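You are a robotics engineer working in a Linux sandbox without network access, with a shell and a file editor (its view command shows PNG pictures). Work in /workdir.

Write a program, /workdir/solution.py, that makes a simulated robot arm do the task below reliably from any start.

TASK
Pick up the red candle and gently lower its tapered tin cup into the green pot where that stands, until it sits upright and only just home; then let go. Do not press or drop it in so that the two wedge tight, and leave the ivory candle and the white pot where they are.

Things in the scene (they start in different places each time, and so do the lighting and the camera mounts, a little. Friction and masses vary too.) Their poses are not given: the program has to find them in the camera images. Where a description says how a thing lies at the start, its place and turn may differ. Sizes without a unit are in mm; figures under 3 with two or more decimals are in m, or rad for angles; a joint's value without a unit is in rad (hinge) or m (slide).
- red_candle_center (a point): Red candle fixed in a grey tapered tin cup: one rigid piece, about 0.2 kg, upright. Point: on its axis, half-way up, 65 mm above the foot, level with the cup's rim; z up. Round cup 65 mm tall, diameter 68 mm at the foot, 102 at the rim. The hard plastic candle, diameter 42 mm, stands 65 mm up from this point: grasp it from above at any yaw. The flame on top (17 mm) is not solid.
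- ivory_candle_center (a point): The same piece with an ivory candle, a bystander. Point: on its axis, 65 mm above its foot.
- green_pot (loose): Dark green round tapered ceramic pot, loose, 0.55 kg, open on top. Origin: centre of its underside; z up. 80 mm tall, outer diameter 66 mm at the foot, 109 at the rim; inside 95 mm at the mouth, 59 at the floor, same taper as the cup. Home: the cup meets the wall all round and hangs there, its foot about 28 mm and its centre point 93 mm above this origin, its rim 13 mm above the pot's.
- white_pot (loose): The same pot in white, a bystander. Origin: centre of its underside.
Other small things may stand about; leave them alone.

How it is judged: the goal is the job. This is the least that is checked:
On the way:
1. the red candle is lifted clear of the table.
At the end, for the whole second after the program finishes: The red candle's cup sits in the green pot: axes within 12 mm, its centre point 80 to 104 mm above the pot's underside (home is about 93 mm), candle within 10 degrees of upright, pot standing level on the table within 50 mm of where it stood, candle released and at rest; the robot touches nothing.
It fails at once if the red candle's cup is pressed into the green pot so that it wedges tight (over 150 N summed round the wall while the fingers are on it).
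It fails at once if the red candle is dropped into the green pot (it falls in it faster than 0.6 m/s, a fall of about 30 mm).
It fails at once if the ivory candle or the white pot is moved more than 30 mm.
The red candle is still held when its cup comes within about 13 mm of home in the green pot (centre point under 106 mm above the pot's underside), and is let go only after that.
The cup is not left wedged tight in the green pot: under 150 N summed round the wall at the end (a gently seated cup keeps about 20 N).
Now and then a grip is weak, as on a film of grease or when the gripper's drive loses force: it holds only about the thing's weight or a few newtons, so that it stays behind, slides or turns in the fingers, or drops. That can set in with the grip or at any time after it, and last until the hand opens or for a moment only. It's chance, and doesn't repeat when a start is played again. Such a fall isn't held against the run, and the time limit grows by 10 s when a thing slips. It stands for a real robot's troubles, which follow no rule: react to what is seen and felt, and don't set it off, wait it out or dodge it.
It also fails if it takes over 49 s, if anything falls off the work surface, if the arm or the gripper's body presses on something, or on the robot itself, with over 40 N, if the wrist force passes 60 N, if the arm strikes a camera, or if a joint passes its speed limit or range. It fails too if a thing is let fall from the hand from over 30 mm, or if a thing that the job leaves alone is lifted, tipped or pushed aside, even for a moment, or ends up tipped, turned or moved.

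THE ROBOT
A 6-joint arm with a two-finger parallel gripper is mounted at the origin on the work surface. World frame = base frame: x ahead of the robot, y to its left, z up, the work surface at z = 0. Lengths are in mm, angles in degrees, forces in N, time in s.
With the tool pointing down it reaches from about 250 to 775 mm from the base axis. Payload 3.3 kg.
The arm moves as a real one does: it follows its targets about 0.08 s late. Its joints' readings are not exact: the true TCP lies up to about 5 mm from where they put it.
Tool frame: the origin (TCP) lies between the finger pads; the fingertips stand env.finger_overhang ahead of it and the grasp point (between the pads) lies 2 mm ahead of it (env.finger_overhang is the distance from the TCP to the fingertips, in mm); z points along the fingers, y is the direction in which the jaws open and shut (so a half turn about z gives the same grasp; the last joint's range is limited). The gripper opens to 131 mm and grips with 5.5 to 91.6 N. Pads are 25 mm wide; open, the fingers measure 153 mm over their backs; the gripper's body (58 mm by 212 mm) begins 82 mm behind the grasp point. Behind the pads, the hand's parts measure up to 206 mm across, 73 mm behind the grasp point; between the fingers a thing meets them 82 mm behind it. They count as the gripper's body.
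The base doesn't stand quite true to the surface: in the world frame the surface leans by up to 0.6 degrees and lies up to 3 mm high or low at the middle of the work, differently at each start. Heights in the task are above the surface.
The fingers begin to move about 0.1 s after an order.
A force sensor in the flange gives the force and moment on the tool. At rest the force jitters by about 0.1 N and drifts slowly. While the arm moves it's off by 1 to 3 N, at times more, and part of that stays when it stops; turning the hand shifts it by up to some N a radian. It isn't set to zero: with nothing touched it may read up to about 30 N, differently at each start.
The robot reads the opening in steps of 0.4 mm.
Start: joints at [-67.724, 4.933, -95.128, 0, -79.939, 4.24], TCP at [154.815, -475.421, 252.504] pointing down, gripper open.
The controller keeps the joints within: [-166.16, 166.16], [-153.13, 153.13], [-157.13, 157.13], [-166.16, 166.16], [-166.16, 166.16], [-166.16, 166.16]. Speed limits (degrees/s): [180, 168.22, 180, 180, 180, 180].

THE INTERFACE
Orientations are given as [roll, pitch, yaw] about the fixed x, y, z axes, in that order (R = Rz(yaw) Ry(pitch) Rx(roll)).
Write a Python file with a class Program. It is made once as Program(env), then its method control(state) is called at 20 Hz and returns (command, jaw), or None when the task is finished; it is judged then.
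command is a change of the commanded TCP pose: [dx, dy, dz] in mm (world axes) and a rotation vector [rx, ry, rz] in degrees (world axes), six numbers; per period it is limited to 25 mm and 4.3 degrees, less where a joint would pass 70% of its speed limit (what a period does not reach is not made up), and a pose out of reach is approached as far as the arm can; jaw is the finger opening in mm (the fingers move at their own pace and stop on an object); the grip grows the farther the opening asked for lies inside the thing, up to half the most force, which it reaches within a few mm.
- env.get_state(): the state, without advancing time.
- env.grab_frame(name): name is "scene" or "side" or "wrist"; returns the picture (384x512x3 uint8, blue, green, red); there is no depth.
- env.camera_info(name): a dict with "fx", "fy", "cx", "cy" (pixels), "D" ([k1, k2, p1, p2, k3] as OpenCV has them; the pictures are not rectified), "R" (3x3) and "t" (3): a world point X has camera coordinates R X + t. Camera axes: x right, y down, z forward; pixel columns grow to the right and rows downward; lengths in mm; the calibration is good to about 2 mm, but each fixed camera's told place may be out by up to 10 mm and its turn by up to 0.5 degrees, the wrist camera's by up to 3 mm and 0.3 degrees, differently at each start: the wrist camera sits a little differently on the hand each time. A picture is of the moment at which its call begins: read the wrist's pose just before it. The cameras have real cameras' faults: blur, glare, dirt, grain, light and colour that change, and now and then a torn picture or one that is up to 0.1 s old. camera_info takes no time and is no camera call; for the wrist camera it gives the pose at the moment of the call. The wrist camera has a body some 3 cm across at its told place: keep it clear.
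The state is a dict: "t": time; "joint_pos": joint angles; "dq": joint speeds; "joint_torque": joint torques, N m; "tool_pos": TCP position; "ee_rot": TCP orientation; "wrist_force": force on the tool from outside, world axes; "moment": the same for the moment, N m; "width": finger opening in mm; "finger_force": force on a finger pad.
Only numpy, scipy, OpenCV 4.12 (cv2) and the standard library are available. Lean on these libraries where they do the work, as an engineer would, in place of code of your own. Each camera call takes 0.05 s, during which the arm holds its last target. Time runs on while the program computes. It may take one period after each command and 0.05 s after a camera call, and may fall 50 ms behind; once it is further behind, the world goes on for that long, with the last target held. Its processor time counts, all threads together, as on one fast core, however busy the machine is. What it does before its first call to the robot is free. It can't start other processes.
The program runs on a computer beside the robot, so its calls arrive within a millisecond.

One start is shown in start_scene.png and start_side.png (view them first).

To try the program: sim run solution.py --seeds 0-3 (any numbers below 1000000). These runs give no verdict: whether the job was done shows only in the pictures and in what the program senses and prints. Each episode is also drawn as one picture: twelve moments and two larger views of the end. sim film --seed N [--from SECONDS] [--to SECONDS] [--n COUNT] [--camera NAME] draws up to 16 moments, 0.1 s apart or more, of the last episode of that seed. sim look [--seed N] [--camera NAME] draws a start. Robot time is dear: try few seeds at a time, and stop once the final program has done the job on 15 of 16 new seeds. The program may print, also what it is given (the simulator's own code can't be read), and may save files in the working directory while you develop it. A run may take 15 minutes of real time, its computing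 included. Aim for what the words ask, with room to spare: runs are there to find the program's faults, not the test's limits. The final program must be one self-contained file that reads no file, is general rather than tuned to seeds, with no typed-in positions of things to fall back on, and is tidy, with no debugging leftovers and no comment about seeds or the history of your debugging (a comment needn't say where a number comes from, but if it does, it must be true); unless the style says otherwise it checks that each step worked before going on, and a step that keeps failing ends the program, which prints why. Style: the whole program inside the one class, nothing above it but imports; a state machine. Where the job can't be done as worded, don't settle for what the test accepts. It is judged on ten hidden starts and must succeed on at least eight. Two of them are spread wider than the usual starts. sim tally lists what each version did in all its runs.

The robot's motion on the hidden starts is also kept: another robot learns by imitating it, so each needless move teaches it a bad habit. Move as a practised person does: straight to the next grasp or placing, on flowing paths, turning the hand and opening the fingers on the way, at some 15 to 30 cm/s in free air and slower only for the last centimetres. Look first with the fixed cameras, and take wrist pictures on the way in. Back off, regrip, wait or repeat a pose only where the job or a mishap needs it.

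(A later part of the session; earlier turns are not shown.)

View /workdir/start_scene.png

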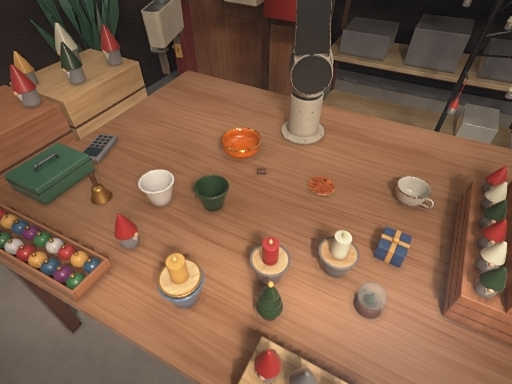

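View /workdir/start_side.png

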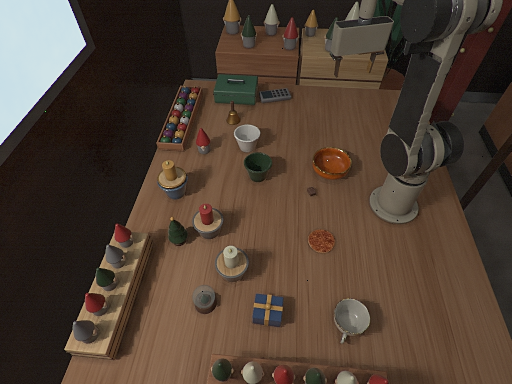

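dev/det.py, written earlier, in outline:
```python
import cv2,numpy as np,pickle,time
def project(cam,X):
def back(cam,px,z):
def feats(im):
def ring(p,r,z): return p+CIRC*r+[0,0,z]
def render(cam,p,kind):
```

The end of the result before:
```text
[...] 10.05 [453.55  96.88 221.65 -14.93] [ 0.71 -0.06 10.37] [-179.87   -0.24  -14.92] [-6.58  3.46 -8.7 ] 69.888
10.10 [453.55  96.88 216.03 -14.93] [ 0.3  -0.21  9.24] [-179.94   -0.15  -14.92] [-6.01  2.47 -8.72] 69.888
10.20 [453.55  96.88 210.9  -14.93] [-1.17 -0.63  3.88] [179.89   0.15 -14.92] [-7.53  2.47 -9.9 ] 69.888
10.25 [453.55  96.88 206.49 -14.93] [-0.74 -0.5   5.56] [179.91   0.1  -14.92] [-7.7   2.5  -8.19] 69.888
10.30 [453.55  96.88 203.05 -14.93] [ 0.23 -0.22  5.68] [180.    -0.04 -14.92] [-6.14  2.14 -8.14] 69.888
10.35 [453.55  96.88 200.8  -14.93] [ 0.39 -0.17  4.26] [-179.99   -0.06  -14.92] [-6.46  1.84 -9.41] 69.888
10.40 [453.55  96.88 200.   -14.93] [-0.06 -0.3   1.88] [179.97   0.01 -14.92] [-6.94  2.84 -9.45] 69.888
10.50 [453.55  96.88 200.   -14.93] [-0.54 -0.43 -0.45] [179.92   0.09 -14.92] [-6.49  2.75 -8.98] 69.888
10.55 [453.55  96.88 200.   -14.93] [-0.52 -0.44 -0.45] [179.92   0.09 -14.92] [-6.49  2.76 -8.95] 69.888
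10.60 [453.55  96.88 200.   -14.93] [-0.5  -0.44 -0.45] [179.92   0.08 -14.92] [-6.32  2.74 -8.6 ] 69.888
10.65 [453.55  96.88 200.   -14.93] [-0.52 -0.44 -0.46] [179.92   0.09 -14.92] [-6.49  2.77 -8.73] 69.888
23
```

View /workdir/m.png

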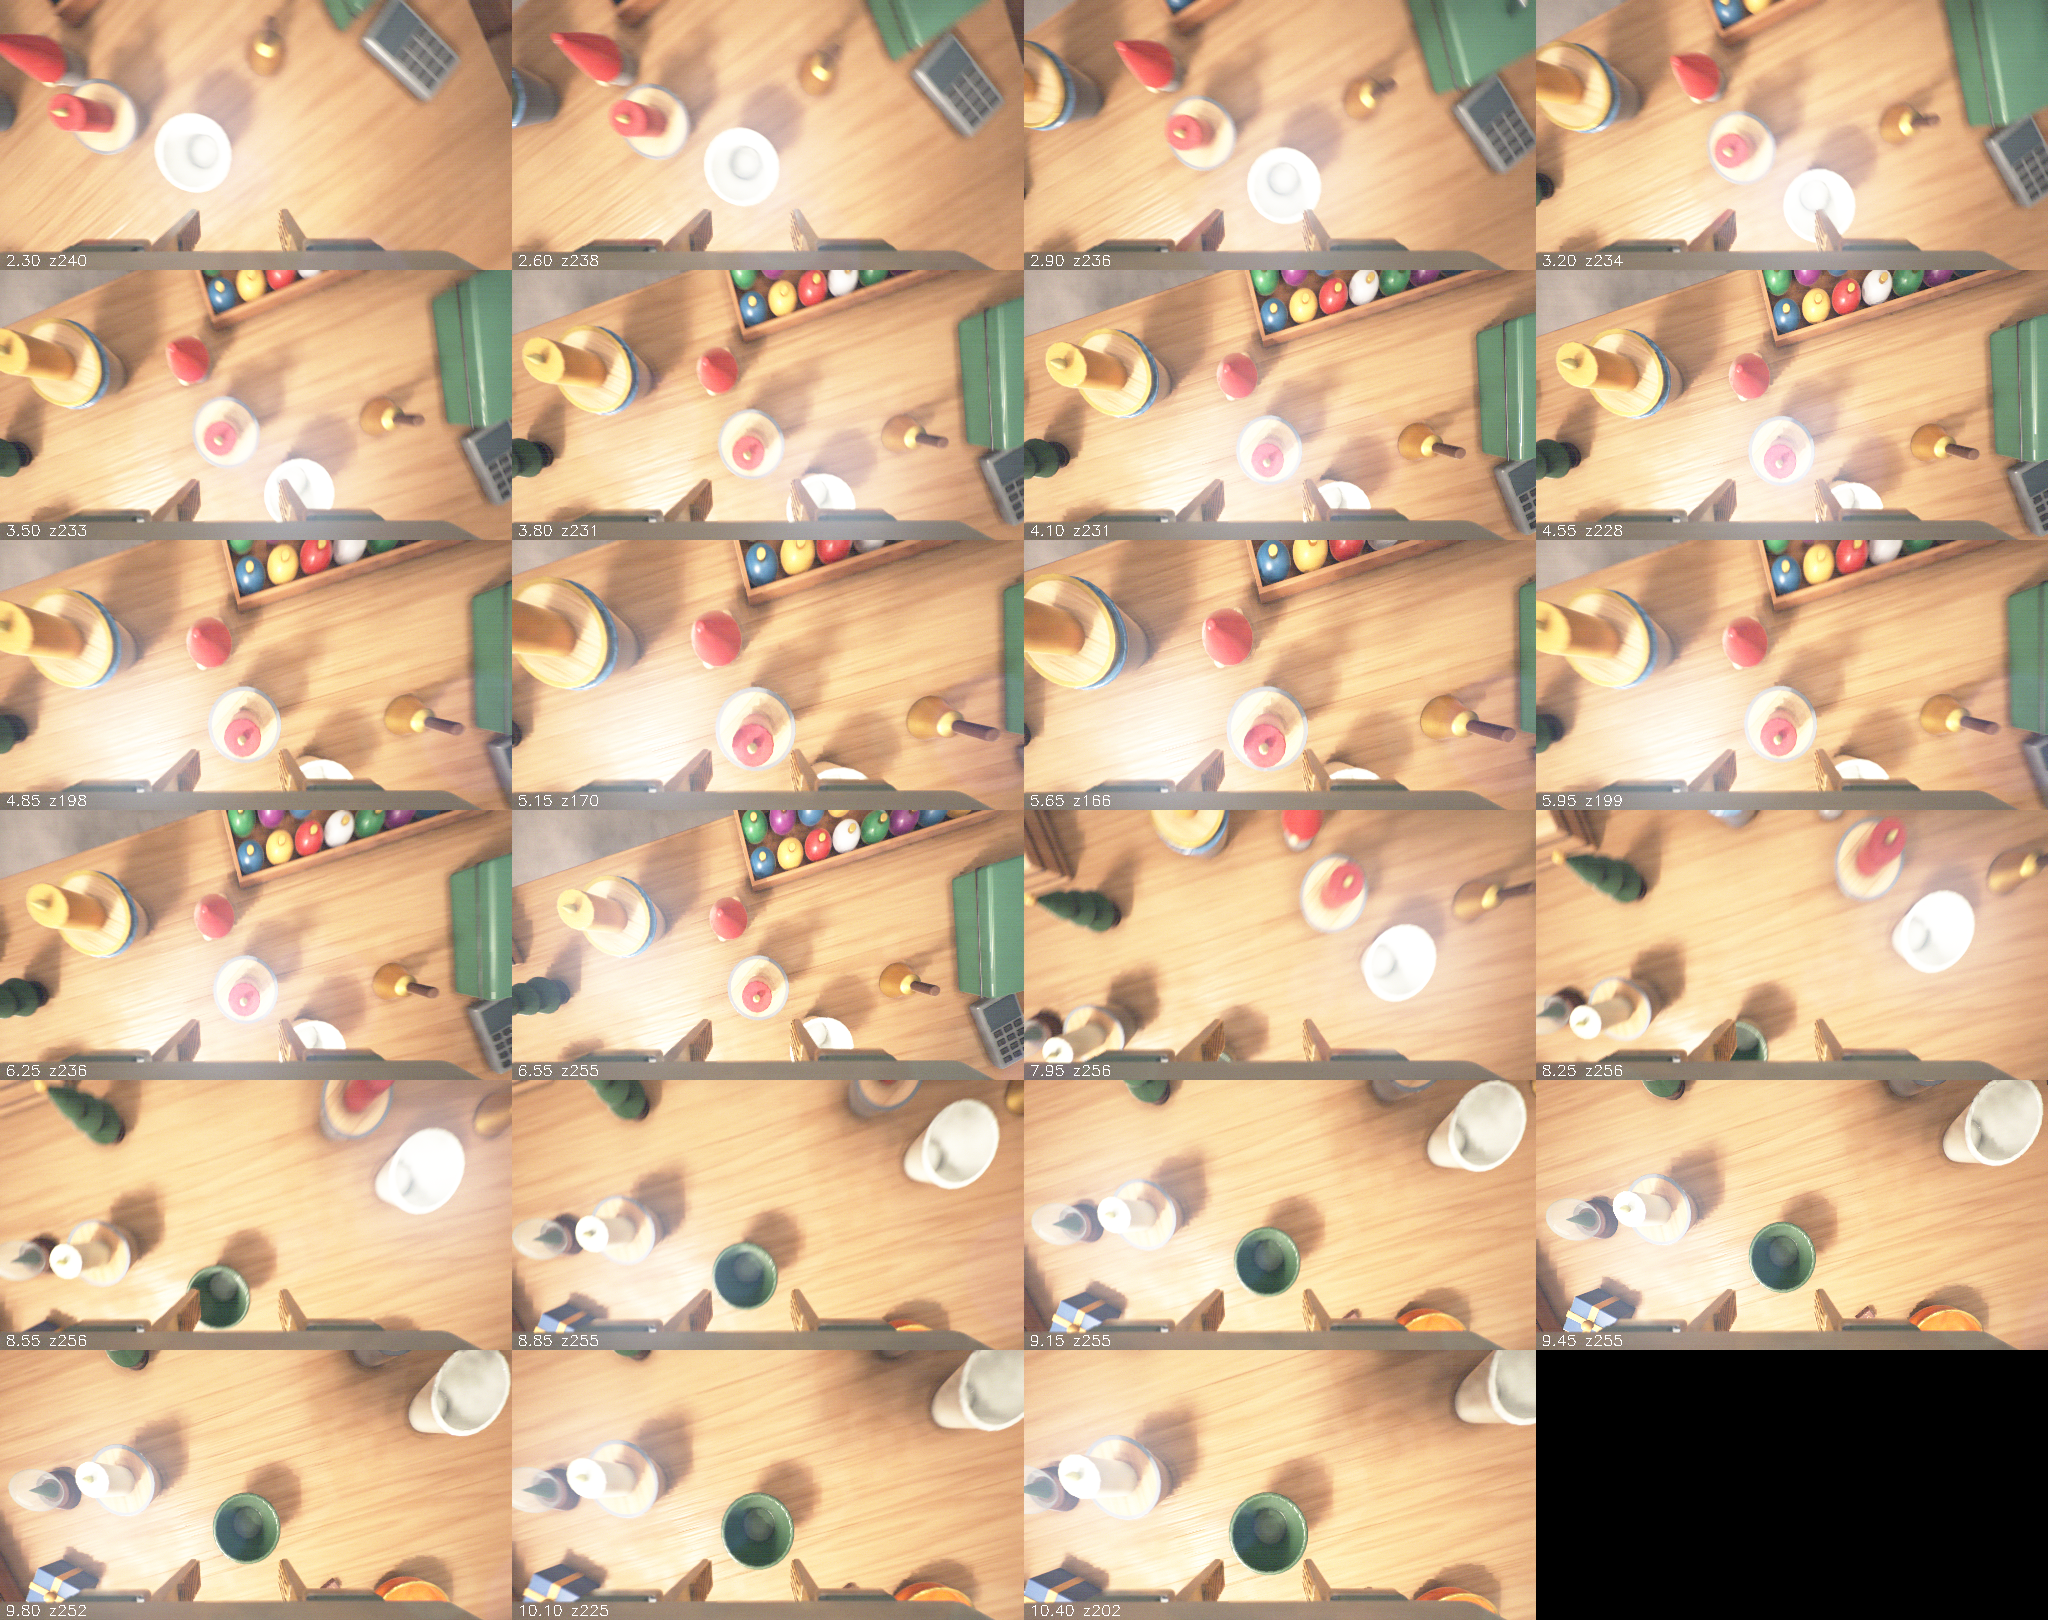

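```bash
cd /workdir; cat > dev/c.py <<'E'
import pickle,numpy as np,cv2,sys
sys.path.insert(0,'dev');from det import *
log,pics,est=pickle.load(open('data/h1.pkl','rb'))
W=[p for p in pics if p[0]=='wrist'];rows=[]
for i,k,z in [(1,'candle',90),(3,'candle',90),(6,'candle',90),(9,'candle',90),(16,'pot',80),(22,'pot',80)]:
    c=np.round(project(W[i][2],np.r_[est[k],z])).astype(int);im=W[i][3]
    f=cv2.GaussianBlur(im.astype(np.float32),(0,0),.8);b,g,r=cv2.split(np.log(f+15))
    F=[r-2*g+b,b-r,r-g]
    L=[im]+[cv2.cvtColor(np.clip((x-np.median(x[:240]))*400+128,0,255).astype(np.uint8),cv2.COLOR_GRAY2BGR) for x in F]
    rows.append(np.vstack([cv2.resize(x[c[1]-55:c[1]+55,c[0]-55:c[0]+55],None,fx=3,fy=3,interpolation=cv2.INTER_CUBIC) for x in L]))
cv2.imwrite('m.png',np.hstack(rows))
J=np.array([s['joint_pos'] for s,_ in log]);P=np.array([s['tool_pos'] for s,_ in log])
from scipy.optimize import least_squares
q=np.radians(J)
def fk(x,q):
    a,b=q[:,1],q[:,1]-q[:,2];c=b-q[:,4]
    return np.c_[x[0]*np.sin(a)+x[1]*np.sin(b)+x[4]*np.cos(b)+x[2]*np.sin(c),x[3]+x[0]*np.cos(a)+x[1]*np.cos(b)-x[4]*np.sin(b)+x[2]*np.cos(c)]
r=least_squares(lambda x:(fk(x,q)-np.c_[np.hypot(P[:,0],P[:,1]),P[:,2]]).ravel(),[400,400,250,300,0]);print(r.x,np.abs(r.fun).max(),J[100],P[100])
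E
python3 dev/c.py
```

View /workdir/m.png

```text
[391.28593245 473.36612658 339.24108375 283.30617402  -1.25138056] 0.2588583500404411 [-1.18945999e+01  3.63847592e+01 -6.52715499e+01  5.84286287e-03
 -7.84212304e+01  3.02665896e+00] [ 671.88140617 -179.25835744  164.66875373]
```

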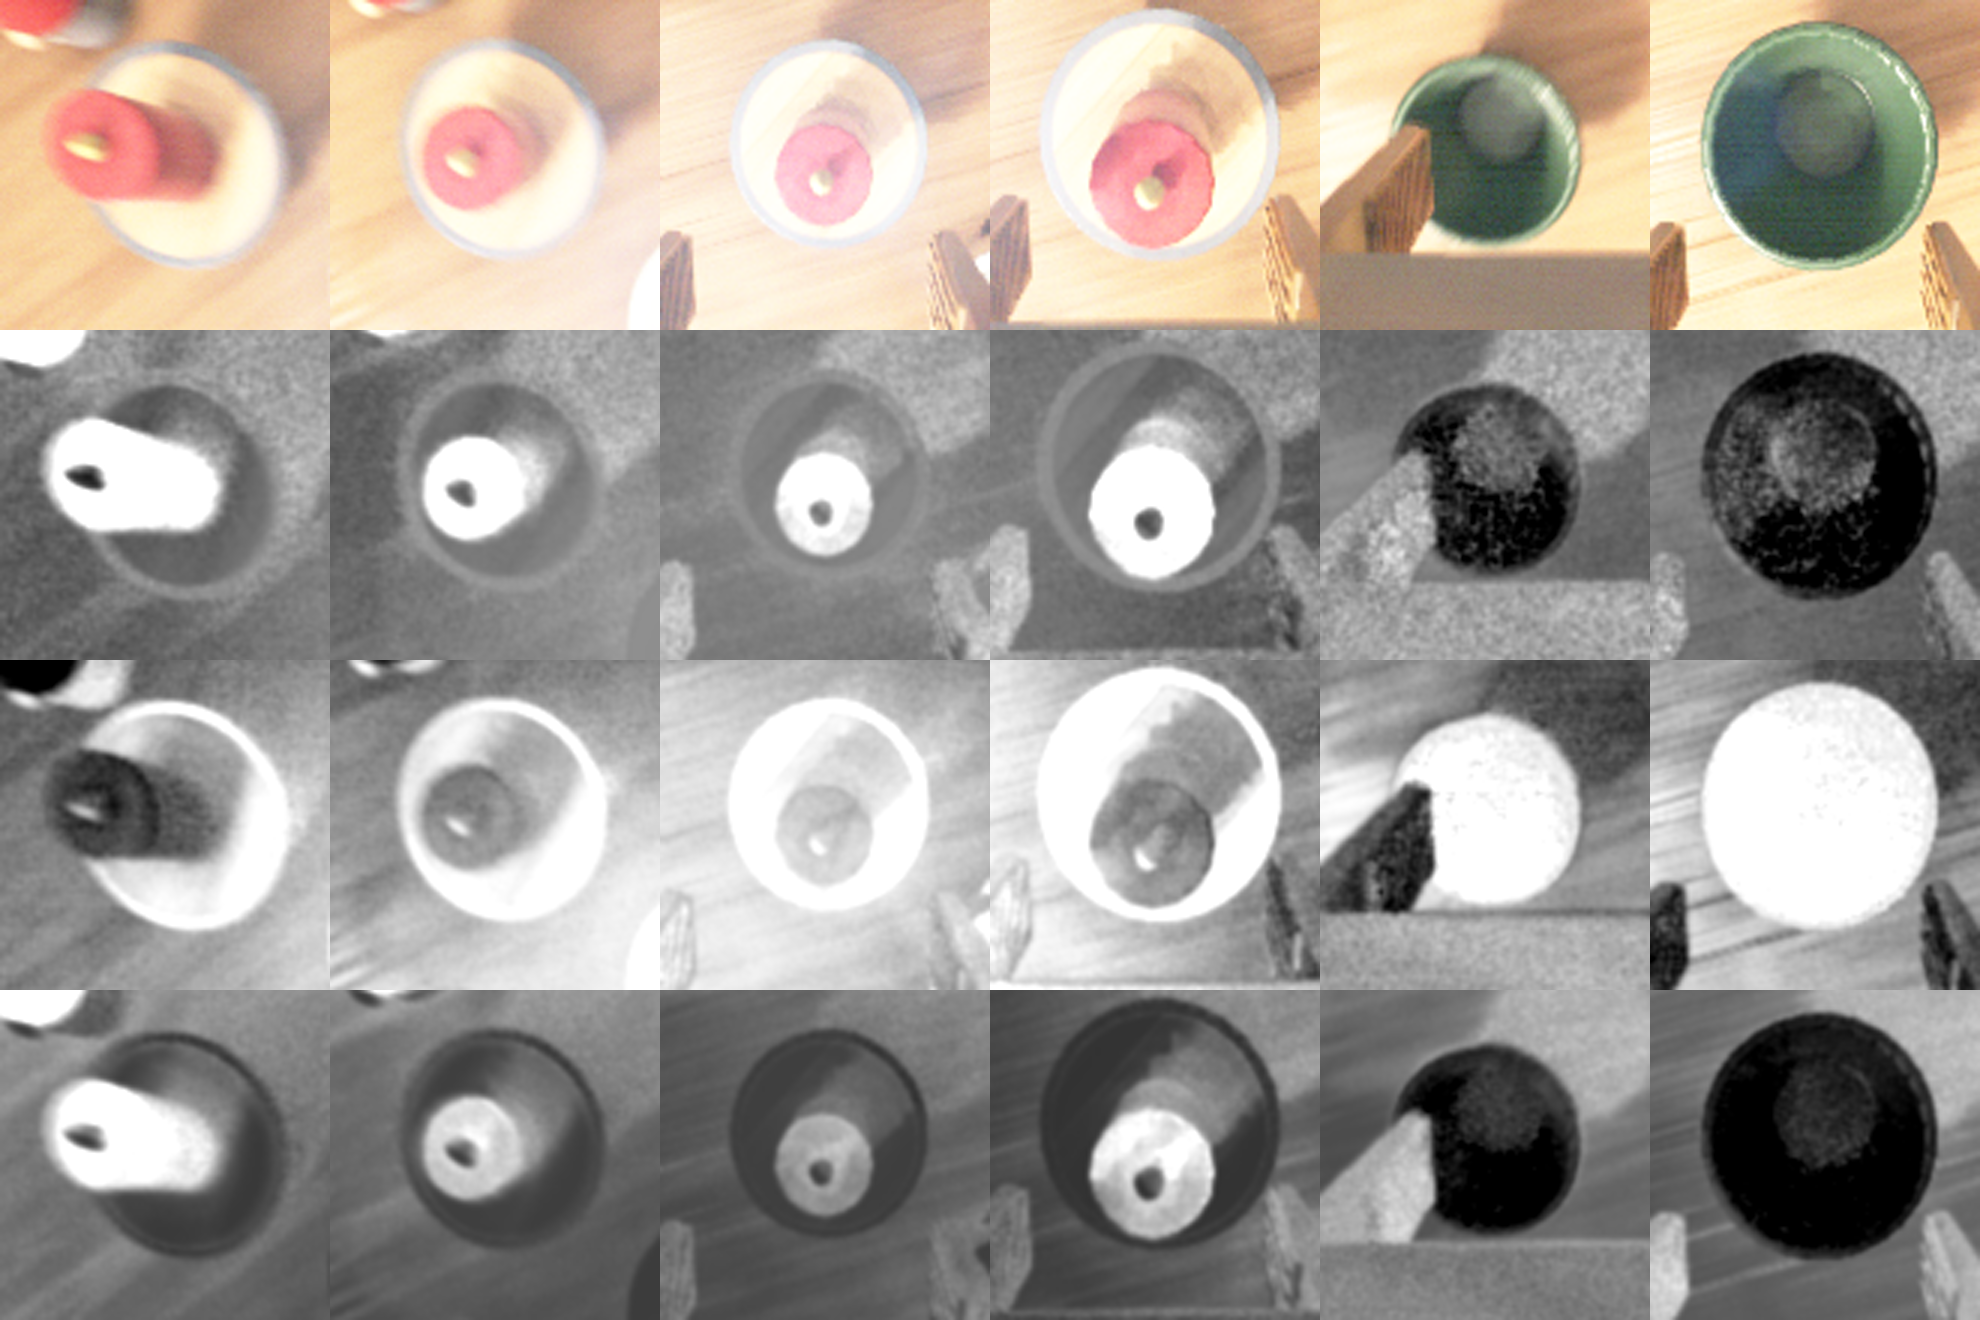

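```bash
cd /workdir; cat > solution.py <<'E'
import cv2
import numpy as np
from scipy.spatial.transform import Rotation


class Program:
    """Seats the red candle's tin cup in the green pot.

    States: look -> reach -> grip -> carry -> seat -> release -> leave.
    After a slip: set_back or clear, then reach or look again.
    Lengths are in mm, angles in degrees. A thing's position is the centre of its underside.
    A hand pose is [x, y, z, yaw, pitch]; at pitch 0 the fingers point down.
    """

    DT = 0.05
    SPEED, TURN_RATE, RAMP = 270.0, 70.0, 0.45
    CREEP = 10.0            # speed of the last millimetres into the pot
    GRASP = 96.0            # TCP above the cup's foot
    HOVER = 225.0           # TCP height of the empty hand in transit
    LIFT = 150.0            # cup's foot in transit: clears the other candle
    HOME = 28.0             # cup's foot above the pot's underside when seated
    JAW_OPEN, JAW_SHUT = 76.0, 32.0
    TOUCH = 3.5             # upward force that means "set down": the weight and a light touch
    BUMP = 9.0              # force that means an unplanned contact
    MAX_TRIES = 4

    # Fixed-camera templates: cone sections (r0, z0, r1, z1) and their value in each colour map.
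    SHAPES = {
        "candle": [((34, 0, 51, 65), (0, 1)), ((46, 65, 46, 65), (0, 0)), ((21, 65, 21, 130), (1, 0))],
        "pot": [((33, 0, 54.5, 80), (1,))],
    }
    # Wrist-camera edges: radius, height, and the mix of log(B, G, R) that rises outward across it.
    EDGES = {
        "candle": [(21, 130, (-0.3, 1, -0.7)), (46, 65, (1, 0, -1)), (51, 65, (-1, 0, 1))],
        "pot": [(54.5, 80, (0, -1, 1))],
    }

    def __init__(self, env):
        self.env = env
        self.now = env.get_state()
        self.sent = np.r_[self.now["tool_pos"], self.now["ee_rot"][2], 0.0]
        self.goal = self.sent.copy()
        self.strokes = []
        self.shots = []
        self.clock = 0.0
        self.jaw = self.now["width"]
        self.forces = []
        self.tries = {}
        self.candle = self.pot = None
        self._enter("look")

    def control(self, state):
        self.now = state
        self.forces = self.forces[-19:] + [np.array(state["wrist_force"])]
        getattr(self, "_state_" + self.state)()
        if self.state == "done":
            return None
        self.clock += self.DT
        return self._command(), self.jaw

    # ------------------------------------------------------------------ states

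    def _enter(self, state):
        self.state, self.since = state, self.clock

    def _stop(self, why):
        print("Stopped:", why)
        self._enter("done")

    def _may_retry(self, why):
        self.tries[why] = self.tries.get(why, 0) + 1
        if self.tries[why] >= self.MAX_TRIES:
            self._stop(why + ", time after time")
            return False
        print(f"{self.now['t']:.1f} s: {why}")
        return True

    def _state_look(self):
        """Find the candle and the pot with the two fixed cameras."""
        views = [(self.env.camera_info(n), self._colour_maps(self.env.grab_frame(n))) for n in ("scene", "side")]
        candle, pot = self._locate(views, "candle"), self._locate(views, "pot")
        if pot is not None and self.pot is None:
            self.pot = pot
        if candle is None or self.pot is None:
            self._may_retry("the candle or the pot is not to be seen")
            return
        self.candle = candle
        self._begin_reach()

    def _begin_reach(self):
        shift = self.candle[:2] - self.goal[:2]
        turn = self._choose_yaw() - self.goal[3]
        over = self._stroke([*shift, self.HOVER - self.goal[2], turn, -self.goal[4]])
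        self._stroke([0, 0, self.candle[2] + self.GRASP - self.HOVER], over - self.RAMP, speed=190)
        self.shots = [over + t for t in (-0.55, -0.25, 0.0, 0.2)]
        self.sightings = []
        self.jaw = self.JAW_OPEN
        self._enter("reach")

    def _state_reach(self):
        """Swing over the candle and sink round it, steering by wrist pictures."""
        if self._shot_due():
            cam, picture = self._wrist_picture()
            self._sight(self._fit(cam, picture, "candle", self.candle, self._grid(30, 30, (-10, 0, 10)), 8))
            if self.sightings:
                self.candle = self._consensus()
                self._steer(self.candle + [0, 0, self.GRASP])
            elif not self.shots:
                self._begin_clear("the wrist camera does not find the candle")
                return
        if not self.shots and self._force_jump()[2] > self.BUMP:
            self._begin_clear("the fingers met something")
        elif not self.shots and self._time_left() < 0.1:
            self.jaw = self.JAW_SHUT
            self._enter("grip")

    def _state_grip(self):
        if self._holding() and self.now["finger_force"] > 20:
            self._begin_carry()
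        elif self.clock - self.since > 1.2:
            self._begin_clear("no firm grip on the candle")

    def _begin_carry(self):
        tcp = np.array(self.now["tool_pos"])
        self.pick = self.goal.copy()
        self.offset = np.r_[self.candle[:2] - tcp[:2], -self.GRASP]
        self.gripped = self.offset
        self.slide = 0.0
        self.pot[2] = self.candle[2]
        self._measure_hold(*self._wrist_picture())
        self.gripped, self.slide = self.offset, 0.0
        shift = self.pot[:2] - self.offset[:2] - self.goal[:2]
        # The surface's lean and the joints' errors leave the height of home in doubt by this much.
        self.margin = 6.0 + 0.011 * np.linalg.norm(shift)
        up = self._stroke([0, 0, self.LIFT])
        self.depart = up - self.RAMP
        over = self._stroke(shift, self.depart)
        self._stroke([0, 0, self.HOME + self.margin - self.LIFT], over - self.RAMP + 0.1, speed=170)
        self.shots = [self.clock + 0.4] + [over + t for t in (-0.6, -0.35, -0.15, 0.05)]
        self.sightings = []
        self._enter("carry")

    def _state_carry(self):
        """Lift, cross to the pot and sink into its mouth, watching the hold and the pot."""
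        if not self._holding():
            self._begin_clear("the candle slipped out of the fingers")
            return
        if self._shot_due():
            cam, picture = self._wrist_picture()
            self._measure_hold(cam, picture)
            if self.clock <= self.depart:
                if self.slide > 5:
                    self._begin_set_back("the candle slides in the fingers")
                return
            held = self.now["tool_pos"] + self.offset
            self._sight(self._fit(cam, picture, "pot", self.pot, self._grid(28, 28, (0,)), 3, held=held))
            if self.sightings:
                self.pot[:2] = self._consensus()[:2]
            self._steer(np.r_[self.pot[:2] - self.offset[:2], self.pick[2] + self.HOME + self.margin + self.slide])
        if not self.shots and self._force_jump()[2] > self.BUMP:
            self._begin_clear("the cup met the pot too soon")
        elif self._time_left() <= 0:
            self.rest = None
            self.pressed = 0
            self._enter("seat")

    def _state_seat(self):
        """Creep down, giving way sideways to the pot's wall, until the pot bears the cup."""
        if not self._holding():
            self._begin_clear("the candle slipped out of the fingers")
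            return
        if self.clock - self.since < 0.16:
            self.rest = np.mean(self.forces[-2:], axis=0)
            self.goal[2] -= self.CREEP * self.DT
            return
        force = self.forces[-1] - self.rest
        side = np.linalg.norm(force[:2])
        if side > 1.2:
            self.goal[:2] += force[:2] / side * min(0.1 * side, 0.4)
        self.pressed = self.pressed + 1 if force[2] > self.TOUCH else 0
        if self.pressed:
            self.goal[2] = max(self.goal[2], min(self.now["tool_pos"][2], self.goal[2] + 0.3))
            if self.pressed >= 2:
                self.jaw = self.JAW_OPEN
                self._enter("release")
        elif self.goal[2] < self.pick[2] + self.HOME - self.margin - 8:
            self._stop("no pot under the cup")
        else:
            self.goal[2] -= self.CREEP * self.DT

    def _state_release(self):
        if self.now["width"] > 54:
            self.candle = self.now["tool_pos"] + self.offset
            self._stroke([0, 0, 85])
            self._enter("leave")
        elif self.clock - self.since > 2:
            self._stop("the fingers do not open")

    def _state_leave(self):
        if self._time_left() <= 0:
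            fit = self._fit(*self._wrist_picture(), "candle", self.candle, self._grid(10, 10, (-10, 0, 10)), 10, tilt=True)
            print("final", fit, self.candle)
            self._enter("done")

    def _begin_set_back(self, why):
        self._begin_clear(why)

    def _begin_clear(self, why):
        self._stop(why)

    def _holding(self):
        return self.JAW_SHUT + 3 < self.now["width"] < 48

    def _force_jump(self):
        return self.forces[-1] - np.median(self.forces, axis=0)

    # ------------------------------------------------------------------ motion

    def _stroke(self, delta, start=None, speed=None, seconds=None):
        """Add a smooth displacement to the planned motion; strokes overlap. Returns when it ends."""
        delta = np.r_[delta, np.zeros(5 - len(delta))]
        start = self.clock if start is None else max(start, self.clock)
        if seconds is None:
            cruise = max(np.linalg.norm(delta[:3]) / (speed or self.SPEED), np.linalg.norm(delta[3:]) / self.TURN_RATE)
            seconds = cruise + min(self.RAMP, np.sqrt(self.RAMP * cruise)) if cruise > self.RAMP \
                else max(2 * np.sqrt(self.RAMP * cruise), self.DT)
        self.strokes.append((start, seconds, delta))
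        self.goal = self.goal + delta
        return start + seconds

    def _steer(self, position):
        """Bend the running motion so that it ends at this position."""
        delta = position - self.goal[:3]
        self._stroke(delta, seconds=0.25 + 0.01 * np.linalg.norm(delta))

    def _progress(self, t, seconds):
        """Share of a stroke done after t seconds: cosine speed ramps round a steady cruise."""
        ramp = min(self.RAMP, seconds / 2)
        t = np.clip(t, 0, seconds)
        near = min(t, seconds - t)
        way = near - ramp / 2 if near > ramp else (near - ramp / np.pi * np.sin(np.pi * near / ramp)) / 2
        share = way / (seconds - ramp)
        return share if t <= seconds / 2 else 1 - share

    def _planned(self, clock):
        return self.goal - sum(d * (1 - self._progress(clock - t0, s)) for t0, s, d in self.strokes)

    def _time_left(self):
        return max((t0 + s - self.clock for t0, s, _ in self.strokes), default=0.0)

    def _command(self):
        pose = self._planned(self.clock)
        self.strokes = [(t0, s, d) for t0, s, d in self.strokes if t0 + s > self.clock]
        turn = self._attitude(pose) * self._attitude(self.sent).inv()
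        step = np.r_[pose[:3] - self.sent[:3], turn.as_rotvec(degrees=True)]
        self.sent = pose.copy()
        return step

    @staticmethod
    def _attitude(pose):
        return Rotation.from_euler("xyz", [180, pose[4], pose[3]], degrees=True)

    def _choose_yaw(self):
        """The least turn that keeps the pot on the wrist camera's side and the last joint in range."""
        yaws = self.goal[3] + np.arange(-180, 181, 5.0)
        way = self.pot - self.candle
        away = np.abs((yaws - np.degrees(np.arctan2(way[1], way[0])) + 180) % 360 - 180)
        cost = np.abs(yaws - self.goal[3]) + 3 * np.maximum(away - 70, 0)
        for p in (self.candle, self.pot):
            cost += 50 * np.maximum(np.abs(np.degrees(np.arctan2(p[1], p[0])) - yaws) - 135, 0)
        return yaws[np.argmin(cost)]

    # ------------------------------------------------------------------ camera geometry

    @staticmethod
    def _project(cam, points):
        p = points @ cam["R"].T + cam["t"]
        u = p[..., :2] / np.maximum(p[..., 2:], 1.0)
        r2 = (u * u).sum(-1, keepdims=True)
        u = u * (1 + r2 * (cam["D"][0] + r2 * (cam["D"][1] + r2 * cam["D"][4])))
        return u * [cam["fx"], cam["fy"]] + [cam["cx"], cam["cy"]]

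    @staticmethod
    def _unproject(cam, pixels, z):
        """Where the pixels' rays meet the plane at height z."""
        matrix = np.array([[cam["fx"], 0, cam["cx"]], [0, cam["fy"], cam["cy"]], [0, 0, 1]])
        u = cv2.undistortPoints(np.array(pixels, float).reshape(-1, 1, 2), matrix, cam["D"]).reshape(-1, 2)
        rays, eye = np.c_[u, np.ones(len(u))] @ cam["R"], -cam["R"].T @ cam["t"]
        return eye + rays * (z - eye[2]) / rays[:, 2:]

    @staticmethod
    def _ring(radius, z, count=24):
        a = np.linspace(0, 2 * np.pi, count, endpoint=False)
        return np.c_[radius * np.cos(a), radius * np.sin(a), np.full(count, z)]

    @staticmethod
    def _paint(image, pixels, value):
        cv2.fillConvexPoly(image, cv2.convexHull(np.int32(pixels * 16)), value, cv2.LINE_AA, 4)

    # ------------------------------------------------------------------ fixed cameras

    @staticmethod
    def _colour_maps(picture):
        """Redness, greyness and dark-greenness, each against the table's colour round about."""
        small = cv2.resize(picture, None, fx=0.25, fy=0.25, interpolation=cv2.INTER_AREA)
        table = cv2.resize(cv2.medianBlur(small, 21), picture.shape[1::-1]).astype(np.float32)
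        smooth = cv2.GaussianBlur(picture.astype(np.float32), (0, 0), 1.0)
        b, g, r = cv2.split(np.log((smooth + 15) / (table + 15)))
        red = np.minimum(r - 2 * g + b, 1.5 * (r - g) + 0.1)
        green = np.minimum(np.minimum(2 * (g - r), -r), 2 * (2 * g - r - b) + 0.3)
        return {"candle": [np.clip(red, 0, 0.6), np.clip(b - r, 0, 0.4)], "pot": [np.clip(green, 0, 0.6)]}

    def _candidates(self, cam, maps, kind):
        """(score, position) of the blobs within reach, scored against the thing's outline."""
        height, blur, weights = (100, 3, (0.7, 0.3)) if kind == "candle" else (50, 6, (1.0,))
        blobs = cv2.GaussianBlur(maps[0], (0, 0), blur)
        v, u = np.nonzero((blobs >= cv2.dilate(blobs, np.ones((15, 15)))) & (blobs > 0.04))
        if not len(u):
            return []
        places = self._unproject(cam, np.c_[u, v][np.argsort(-blobs[v, u])], height) * [1, 1, 0]
        reach = np.linalg.norm(places, axis=1)
        found, slack = [], 7
        for place in places[(reach > 200) & (reach < 820) & (places[:, 0] > 0)][:25]:
            half = int(cam["fx"] * 85 / (cam["R"] @ place + cam["t"])[2])
            corner = np.int32(self._project(cam, place + [0, 0, 60])) - half
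            (u0, v0), (u1, v1) = corner - slack, corner + 2 * half + slack
            if min(u0, v0) < 0 or u1 > blobs.shape[1] or v1 > blobs.shape[0]:
                continue
            score = 0
            for i, weight in enumerate(weights):
                template = np.zeros((2 * half, 2 * half), np.uint8)
                for (r0, z0, r1, z1), values in self.SHAPES[kind]:
                    outline = place + np.r_[self._ring(r0, z0), self._ring(r1, z1)]
                    self._paint(template, self._project(cam, outline) - corner, 255 * values[i])
                template = cv2.GaussianBlur(template.astype(np.float32), (0, 0), 1.2)
                score = score + weight * cv2.matchTemplate(maps[i][v0:v1, u0:u1], template, cv2.TM_CCOEFF_NORMED)
            _, best, _, at = cv2.minMaxLoc(score)
            pixel = self._project(cam, place + [0, 0, height]) + at - slack
            found.append((best, self._unproject(cam, pixel, height)[0] * [1, 1, 0]))
        return found

    def _locate(self, views, kind):
        """The place on which both cameras agree best, or one that a single camera is sure of."""
        first, second = (self._candidates(cam, maps[kind], kind) for cam, maps in views)
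        options = [((a + b) / 2 - max(np.linalg.norm(p - q) - 30, 0) / 150, (p + q) / 2)
                   for a, p in first for b, q in second]
        options += [(a - 0.2, p) for a, p in first + second]
        score, place = max(options, key=lambda o: o[0], default=(0, None))
        return place if score > 0.6 else None

    # ------------------------------------------------------------------ wrist camera

    def _shot_due(self):
        due = bool(self.shots) and self.clock >= self.shots[0] - 1e-6
        if due:
            self.shots.pop(0)
        return due

    def _wrist_picture(self):
        cam = self.env.camera_info("wrist")
        return cam, self.env.grab_frame("wrist")

    @staticmethod
    def _grid(x, y, heights, step=2.0):
        return np.stack(np.meshgrid(np.arange(-x, x + 1, step), np.arange(-y, y + 1, step), heights), -1).reshape(-1, 3)

    def _clear_view(self, cam, shape, held):
        """Mask of the pixels not hidden by the hand or by the cup it holds."""
        mask = np.full(shape, 255, np.uint8)
        tool = Rotation.from_euler("xyz", self.now["ee_rot"], degrees=True)
        inner = self.now["width"] / 2 - 1
        boxes = [((-200, 24), (-300, 300), (-80,))]
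        boxes += [((-14, 14), (s * inner, s * (inner + 13)), (-80, 15)) for s in (-1, 1)]
        for box in boxes:
            corners = np.stack(np.meshgrid(*box), -1).reshape(-1, 3).astype(float)
            self._paint(mask, self._project(cam, self.now["tool_pos"] + tool.apply(corners)), 0)
        if held is not None:
            self._paint(mask, self._project(cam, held + self._ring(54, 65)), 0)
        cv2.rectangle(mask, (0, 0), (shape[1] - 1, shape[0] - 1), 0, 6)
        return np.float32(mask == 255)

    def _fit(self, cam, picture, kind, guess, grid, z_doubt, tilt=False, held=None):
        """Fit the thing's circles to colour edges. Returns (position, axis, doubt in mm) or None."""
        count = 60
        logs = np.log(cv2.GaussianBlur(picture.astype(np.float32), (0, 0), 1.0) + 40)
        clear = self._clear_view(cam, picture.shape[:2], held)
        model = np.concatenate([self._ring(r, z, count) for r, z, _ in self.EDGES[kind]])
        mix = np.repeat([m for _, _, m in self.EDGES[kind]], count, axis=0).astype(np.float32)

        def sample(image, pixels):
            return cv2.remap(image, np.float32(pixels), None, cv2.INTER_LINEAR)

        def outline(x):
            turned = Rotation.from_rotvec([x[3], x[4], 0], degrees=True).apply(model - [0, 0, 65]) + [0, 0, 65]
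            return self._project(cam, x[:3] + turned)

        def normals(pixels):
            rings = pixels.reshape(-1, count, 2)
            along = np.roll(rings, -1, 1) - np.roll(rings, 1, 1)
            across = along[..., ::-1] * [1, -1]
            across *= np.sign((across * (rings - rings.mean(1, keepdims=True))).sum(-1, keepdims=True))
            return (across / np.linalg.norm(across, axis=-1, keepdims=True)).reshape(-1, 2)

        def contrast(pixels, normal, pick=slice(None)):
            rise = sample(logs, pixels + normal[pick]) - sample(logs, pixels - normal[pick])
            return (rise * mix[pick]).sum(-1) * (sample(clear, pixels) > 0.99)

        start = np.r_[guess, 0.0, 0.0]
        some = slice(None, None, 3 if kind == "candle" else 1)
        trial = self._project(cam, guess + grid[:, None] + model[some])
        votes = np.tanh(contrast(trial, normals(outline(start)), some) / 0.08).sum(1)
        x = start + np.r_[grid[np.argmax(votes)], 0, 0]

        prior = 1 / np.array([50, 50, z_doubt, *[8 if tilt else 0.01] * 2]) ** 2
        for span in (4, 3, 2, 2):
            pixels = outline(x)
            normal = normals(pixels)
            steps = np.arange(-span, span + 0.1, 0.25)
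            profile = contrast(pixels + steps[:, None, None] * normal, normal)
            peak = profile.argmax(0)
            found = (profile.max(0) > 0.02) & (peak > 0) & (peak < len(steps) - 1)
            seen = (sample(clear, pixels + np.array([-1.5, 1.5])[:, None, None] * normal) > 0.99).all(0)
            jacobian = np.stack([((outline(x + 0.1 * e) - pixels) * normal).sum(1) / 0.1 for e in np.eye(5)], 1)
            miss, move = steps[peak], np.zeros(5)
            for _ in range(4):
                weight = (found & seen) / (1 + ((miss - jacobian @ move) / (0.3 * span)) ** 2)
                information = jacobian.T @ (weight[:, None] * jacobian) + np.diag(prior)
                move = np.linalg.solve(information, jacobian.T @ (weight * miss) + prior * (start - x))
            x = x + move
        on_edge = found & seen & (np.abs(miss - jacobian @ move) < 1)
        self.dbg = (kind, x, outline(x), seen, on_edge)
        if on_edge.sum() < max(12, 0.55 * seen.sum()):
            return None
        doubt = 3 * np.sqrt(np.trace(np.linalg.inv(information)[:2, :2]))
        return x[:3], Rotation.from_rotvec([x[3], x[4], 0], degrees=True).apply([0, 0, 1]), doubt

    def _sight(self, fit):
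        """Keep a sighting, trusted the less the faster the hand moved: a picture may be stale."""
        if fit is not None:
            speed = np.linalg.norm((self.sent - self.before)[:2]) / self.DT
            self.sightings.append((fit[0], 1 / (1 + fit[2] ** 2 + (0.02 * speed) ** 2)))

    def _consensus(self):
        places, weights = (np.array(column) for column in zip(*self.sightings))
        agree = np.linalg.norm(places[:, None, :2] - places[:, :2], axis=2) < 4
        best = agree[np.argmax(agree @ weights)]
        return np.r_[np.average(places[best, :2], 0, weights[best]), np.median(places[best, 2])]

    def _measure_hold(self, cam, picture):
        """Update where the cup hangs in the hand and how far it has slid."""
        tcp = np.array(self.now["tool_pos"])
        grid = self._grid(6, 6, np.arange(-48, 9, 4.0))
        fit = self._fit(cam, picture, "candle", tcp + self.gripped, grid, 30, tilt=True)
        if fit is not None:
            self.offset = fit[0] - tcp
            self.slide = self.gripped[2] - self.offset[2]
        return fit
E
python3 - <<'E'
s=open('/workdir/solution.py').read()
s=s.replace("        self.sent = pose.copy()\n","        self.pace = np.linalg.norm(step[:2]) / self.DT\n        self.sent = pose.copy()\n")
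s=s.replace("            speed = np.linalg.norm((self.sent - self.before)[:2]) / self.DT\n","").replace("(0.02 * speed)","(0.02 * self.pace)")
s=s.replace("""            seconds = cruise + min(self.RAMP, np.sqrt(self.RAMP * cruise)) if cruise > self.RAMP \\
                else max(2 * np.sqrt(self.RAMP * cruise), self.DT)""","""            seconds = cruise + self.RAMP if cruise > self.RAMP else max(2 * np.sqrt(self.RAMP * cruise), self.DT)""")
open('/workdir/solution.py','w').write(s)
E
cat > dev/t.py <<'E'
import pickle,numpy as np,cv2,sys,time
sys.path.insert(0,'.');from solution import Program
np.set_printoptions(precision=1,suppress=True)
log,pics,est=pickle.load(open('data/h1.pkl','rb'))
P=Program.__new__(Program)
for n,t,cam,im,st in pics[2:]:
    P.now=st;k='candle' if t<7 else 'pot';t0=time.process_time()
    f=P._fit(cam,im,k,np.r_[est[k],0],P._grid(30,30,(-10,0,10) if k=='candle' else (0,)),8)
    print(f'{t:.2f}',k,f,P.dbg[3].sum(),P.dbg[4].sum(),f'{time.process_time()-t0:.3f}')
V=[(p[2],P._colour_maps(p[3])) for p in pics[:2]];print(P._locate(V,'candle'),P._locate(V,'pot'))
E
python3 dev/t.py
```

```text
2.30 candle None 180 95 0.056
2.60 candle None 180 93 0.051
2.90 candle None 180 94 0.049
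3.20 candle None 180 93 0.047
3.50 candle (array([ 677.4, -181.3,    9.5]), array([ 0., -0.,  1.]), np.float64(1.0628523518482849)) 180 115 0.046
3.80 candle (array([ 677.6, -181.3,    8.9]), array([ 0., -0.,  1.]), np.float64(0.918893684014114)) 180 137 0.049
4.10 candle (array([ 677.6, -181.5,    6.8]), array([ 0., -0.,  1.]), np.float64(0.9265288326103347)) 180 138 0.044
4.55 candle (array([ 677.5, -181.5,    6.2]), array([ 0., -0.,  1.]), np.float64(0.9263651906364265)) 180 144 0.043
4.85 candle (array([ 677.9, -181.4,    6.7]), array([ 0., -0.,  1.]), np.float64(0.824055943508765)) 176 137 0.043
5.15 candle (array([ 678. , -181.5,    6.8]), array([ 0., -0.,  1.]), np.float64(0.7970552752443667)) 173 133 0.047
5.65 candle (array([ 678. , -181.6,    7.2]), array([ 0., -0.,  1.]), np.float64(0.7775128241074611)) 172 131 0.044
5.95 candle (array([ 677.8, -181.4,    7.1]), array([ 0., -0.,  1.]), np.float64(0.8465166736210177)) 177 135 0.041
6.25 candle (array([ 677.5, -181.4,    6.4]), array([ 0., -0.,  1.]), np.float64(0.9548939202303017)) 180 138 0.044
6.55 candle (array([ 677.4, -181.3,    5.6]), array([ 0., -0.,  1.]), np.float64(0.978811518264495)) 180 157 0.039
7.95 pot None 0 0 0.013
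8.25 pot (array([457.8,  95.4,  -1.1]), array([-0., -0.,  1.]), np.float64(10.531498662982893)) 14 13 0.014
8.55 pot (array([458.1,  95.8,  -7.2]), array([ 0., -0.,  1.]), np.float64(3.2172195736998512)) 33 30 0.014
8.85 pot (array([458.7,  94.7,  -8.1]), array([-0.,  0.,  1.]), np.float64(1.8986698982588535)) 58 52 0.013
9.15 pot (array([459.3,  94.2,  -7.8]), array([-0.,  0.,  1.]), np.float64(1.6552769671069378)) 60 52 0.014
9.45 pot (array([459.7,  94.4,  -3.4]), array([ 0., -0.,  1.]), np.float64(1.5584676885417292)) 60 53 0.013
9.80 pot (array([459.6,  94.2,  -4.5]), array([-0., -0.,  1.]), np.float64(1.5454846173100063)) 60 53 0.015
10.10 pot (array([459.7,  94.2,  -3.7]), array([-0., -0.,  1.]), np.float64(1.4118444178127092)) 58 51 0.013
10.40 pot (array([460. ,  94.2,  -2.2]), array([-0., -0.,  1.]), np.float64(1.3527684379483333)) 57 47 0.016
[ 670.6 -180.5    0. ] [454.1  94.8   0. ]
```

```bash
cd /workdir; cat > dev/t2.py <<'E'
import pickle,numpy as np,cv2,sys,time
sys.path.insert(0,'.');from solution import Program
np.set_printoptions(precision=3,suppress=True,linewidth=200)
log,pics,est=pickle.load(open('data/h1.pkl','rb'))
P=Program.__new__(Program);T=[]
for n,t,cam,im,st in pics[2:]:
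    P.now=st;k='candle' if t<7 else 'pot'
    f=P._fit(cam,im,k,np.r_[est[k],0],P._grid(30,30,(-10,0,10) if k=='candle' else (0,)),8)
    _,x,px,seen,on=P.dbg;c=px.mean(0).astype(int).clip(60,320)
    v=cv2.resize(im[c[1]-55:c[1]+55,c[0]-55:c[0]+55],None,fx=4,fy=4,interpolation=cv2.INTER_CUBIC)
    for p,s,o in zip(px,seen,on):
        if s: cv2.circle(v,tuple(np.int32((p-c+55+.5)*4)),1,(255,0,0) if o else (0,0,0),-1)
    T.append(v)
    if t in (pics[11][1],pics[-1][1]):
        L=np.log(cv2.GaussianBlur(im.astype(np.float32),(0,0),.5)+40)
        for r0,z,m in ([(21,130,(-.3,1,-.7)),(49,65,(-1,0,1))] if k=='candle' else [(54,80,(0,-1,1))]):
            rs=np.arange(r0-7,r0+7,1.);print(rs)
            print(np.array([np.median(cv2.remap(L,np.float32(P._project(cam,x[:3]+P._ring(r,z,90)))[None],None,1)[0]@m) for r in rs]))
cv2.imwrite('m.png',np.vstack([np.hstack([T[i] for i in r]) for r in [(1,3,6,9),(16,17,19,22)]]))
E
python3 dev/t2.py
```

View /workdir/m.png

```text
[14. 15. 16. 17. 18. 19. 20. 21. 22. 23. 24. 25. 26. 27.]
[-0.248 -0.257 -0.244 -0.246 -0.263 -0.244 -0.15  -0.036 -0.006 -0.006 -0.007 -0.009 -0.007 -0.006]
[42. 43. 44. 45. 46. 47. 48. 49. 50. 51. 52. 53. 54. 55.]
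[0.071 0.07  0.073 0.078 0.058 0.02  0.014 0.016 0.037 0.118 0.227 0.277 0.295 0.298]
[47. 48. 49. 50. 51. 52. 53. 54. 55. 56. 57. 58. 59. 60.]
[-0.16  -0.151 -0.147 -0.127 -0.106 -0.101 -0.093 -0.043  0.03   0.084  0.09   0.09   0.084  0.084]
```

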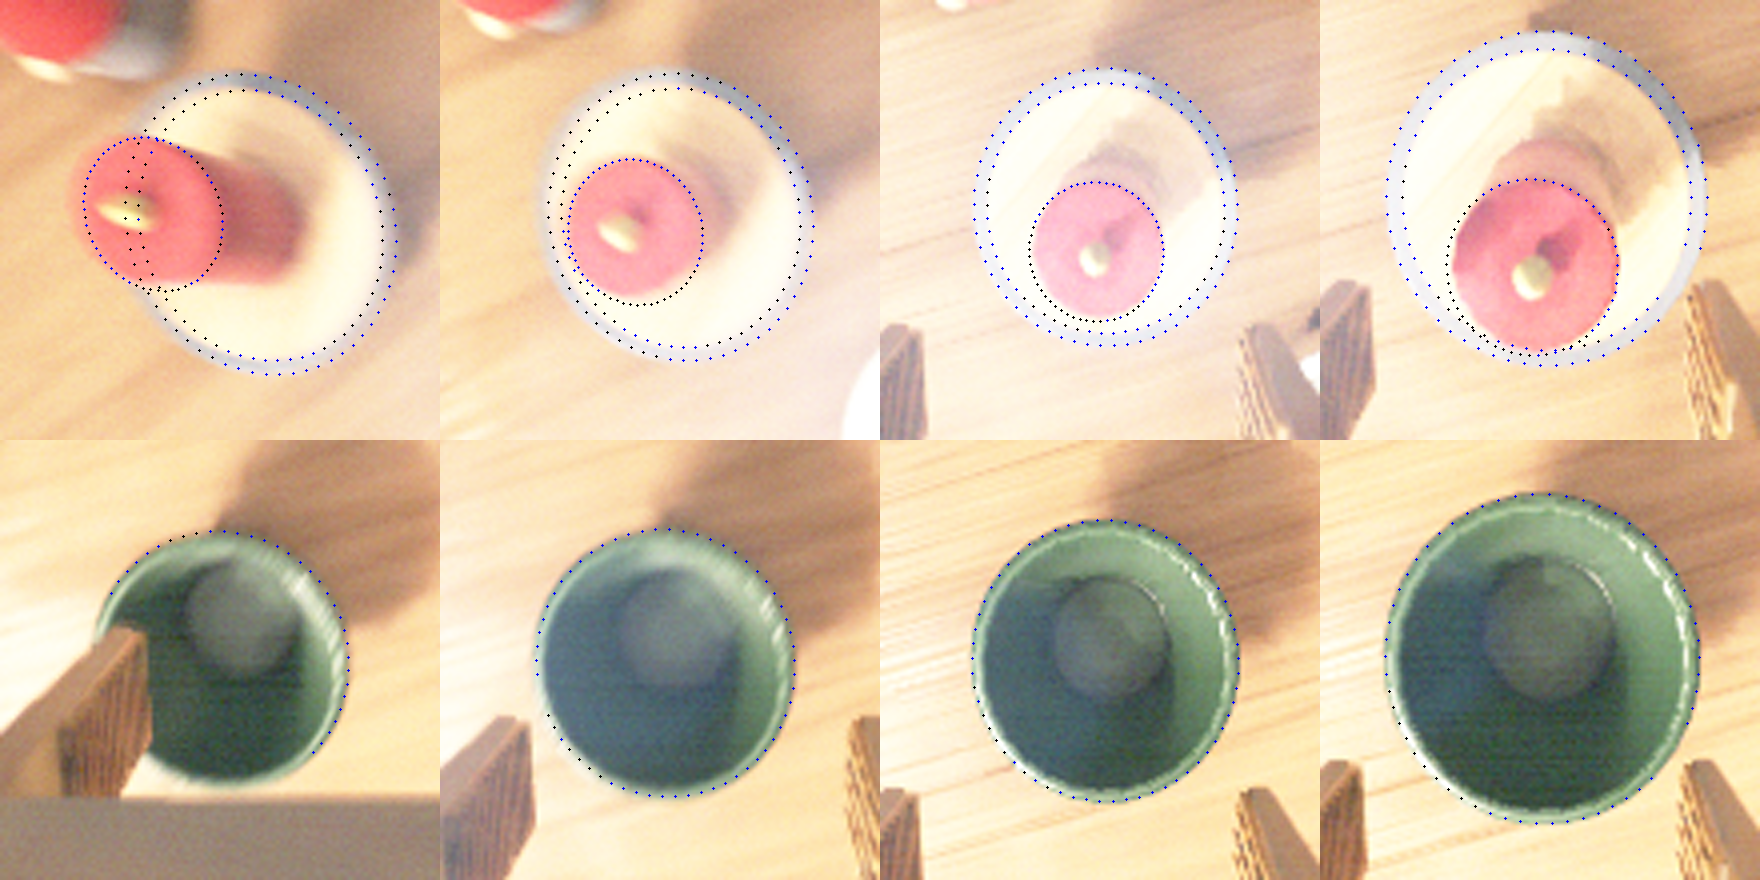

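```bash
cd /workdir; cat > dev/t3.py <<'E'
import pickle,numpy as np,cv2,sys,time
sys.path.insert(0,'.');from solution import Program
np.set_printoptions(precision=2,suppress=True,linewidth=200)
log,pics,est=pickle.load(open('data/h1.pkl','rb'))
P=Program.__new__(Program)
for k,e in [('candle',(21,130,(-.3,1,-.7))),('candle',(47.5,65,(1,0,-1))),('candle',(52.5,65,(-1,0,1))),('pot',(54.5,80,(0,-1,1)))]:
  P.EDGES={'pot':[e]};print(e)
  for n,t,cam,im,st in pics[2:]:
    if (t<7)!=(k=='candle'):continue
    P.now=st
    f=P._fit(cam,im,'pot',np.r_[(678,-181.5) if t<7 else (460,94),0],P._grid(8,8,(0,)),40)
    if f: 
        C=-cam['R'].T@cam['t'];c=f[0]+[0,0,e[1]]
        print(f'  {t:.2f}',f[0],P.dbg[4].sum(),'at z=0:',(C+(c-C)*(e[1]-C[2])/(c[2]-C[2]))[:2],'r=%.2f'%(e[0]*(e[1]-C[2])/(c[2]-C[2])))
E
python3 dev/t3.py
```

```text
(21, 130, (-0.3, 1, -0.7))
  2.30 [ 675.21 -182.25    5.52] 40 at z=0: [ 678.42 -178.95] r=21.42
  2.60 [ 674.36 -183.12    6.71] 45 at z=0: [ 676.94 -179.87] r=21.52
  2.90 [ 674.99 -182.98    7.52] 38 at z=0: [ 676.53 -180.15] r=21.59
  3.20 [ 677.6  -178.27  -11.73] 47 at z=0: [ 677.   -181.52] r=20.14
  3.50 [ 676.61 -179.09  -11.29] 60 at z=0: [ 677.44 -181.34] r=20.16
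  3.80 [ 675.92 -180.24   -8.06] 60 at z=0: [ 677.25 -181.4 ] r=20.39
  4.10 [ 676.15 -181.14   -3.95] 60 at z=0: [ 676.97 -181.59] r=20.70
  4.55 [ 676.31 -181.38   -2.51] 60 at z=0: [ 676.85 -181.67] r=20.81
  4.85 [ 676.35 -181.43   -2.79] 60 at z=0: [ 677.01 -181.79] r=20.76
  5.15 [ 676.16 -181.5    -2.03] 60 at z=0: [ 676.72 -181.8 ] r=20.80
  5.65 [ 676.36 -181.6    -1.19] 59 at z=0: [ 676.69 -181.78] r=20.88
  5.95 [ 676.08 -181.27   -4.17] 60 at z=0: [ 677.07 -181.81] r=20.64
  6.25 [ 676.35 -181.27   -3.01] 60 at z=0: [ 676.97 -181.6 ] r=20.77
  6.55 [ 676.02 -181.19   -3.91] 60 at z=0: [ 676.78 -181.6 ] r=20.73
(47.5, 65, (1, 0, -1))
  2.30 [ 680.9  -175.3    -1.79] 39 at z=0: [ 680.05 -176.18] r=47.25
  2.60 [ 680.57 -175.51   -2.85] 33 at z=0: [ 679.66 -176.65] r=47.11
  2.90 [ 679.31 -176.53   -4.18] 34 at z=0: [ 678.59 -177.84] r=46.92
  3.50 [ 676.75 -179.01   -3.96] 36 at z=0: [ 676.99 -179.66] r=46.95
  3.80 [ 676.07 -179.73   -2.59] 53 at z=0: [ 676.42 -180.04] r=47.14
  4.10 [ 675.59 -180.21   -3.77] 45 at z=0: [ 676.23 -180.57] r=46.97
  4.55 [ 675.43 -180.08   -4.33] 45 at z=0: [ 676.18 -180.5 ] r=46.89
  4.85 [ 675.9  -180.3    -1.84] 50 at z=0: [ 676.25 -180.49] r=47.21
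  5.15 [ 676.13 -180.38   -2.14] 47 at z=0: [ 676.58 -180.63] r=47.13
  5.65 [ 676.08 -180.37   -1.11] 48 at z=0: [ 676.32 -180.5 ] r=47.31
  5.95 [ 675.83 -180.27   -1.75] 45 at z=0: [ 676.17 -180.45] r=47.23
  6.25 [ 675.49 -179.86   -4.4 ] 43 at z=0: [ 676.24 -180.27] r=46.89
  6.55 [ 675.29 -180.02   -6.08] 57 at z=0: [ 676.26 -180.56] r=46.71
(52.5, 65, (-1, 0, 1))
  2.30 [ 677.48 -179.18    4.83] 38 at z=0: [ 679.78 -176.8 ] r=53.25
  2.60 [ 677.54 -178.99    3.21] 38 at z=0: [ 678.55 -177.71] r=53.00
  2.90 [ 677.22 -179.58    3.23] 45 at z=0: [ 677.77 -178.58] r=53.00
  3.20 [ 677.19 -180.04    4.42] 60 at z=0: [ 677.37 -179.01] r=53.19
  3.50 [ 676.86 -179.82    1.57] 60 at z=0: [ 676.77 -179.55] r=52.75
  3.80 [ 676.44 -180.17    0.73] 60 at z=0: [ 676.34 -180.09] r=52.61
  4.10 [ 676.05 -180.41   -0.84] 60 at z=0: [ 676.2  -180.49] r=52.37
  4.55 [ 675.98 -180.41   -1.08] 59 at z=0: [ 676.16 -180.51] r=52.33
  4.85 [ 676.18 -180.49    0.23] 57 at z=0: [ 676.14 -180.46] r=52.54
  5.15 [ 676.32 -180.61    0.48] 55 at z=0: [ 676.22 -180.56] r=52.59
  5.65 [ 676.35 -180.75    1.05] 55 at z=0: [ 676.13 -180.63] r=52.71
  5.95 [ 676.09 -180.51    0.05] 57 at z=0: [ 676.08 -180.5 ] r=52.51
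  6.25 [ 676.06 -180.38   -0.74] 60 at z=0: [ 676.19 -180.45] r=52.39
  6.55 [ 675.88 -180.31   -0.62] 60 at z=0: [ 675.98 -180.37] r=52.41
(54.5, 80, (0, -1, 1))
  8.25 [452.93 100.29 -19.16] 14 at z=0: [460.47  92.94] r=51.63
  8.55 [457.28  96.23 -10.13] 32 at z=0: [460.34  93.52] r=52.95
  8.85 [458.64  94.77  -8.41] 51 at z=0: [460.54  93.34] r=53.20
  9.15 [459.2   94.22  -8.04] 52 at z=0: [460.6   93.37] r=53.26
  9.45 [459.69  94.31  -3.79] 53 at z=0: [460.29  93.98] r=53.91
  9.80 [459.6   94.29  -4.49] 53 at z=0: [460.33  93.89] r=53.79
  10.10 [459.77  94.25  -3.99] 51 at z=0: [460.46  93.87] r=53.82
  10.40 [459.94  94.17  -2.31] 47 at z=0: [460.37  93.93] r=54.07
```

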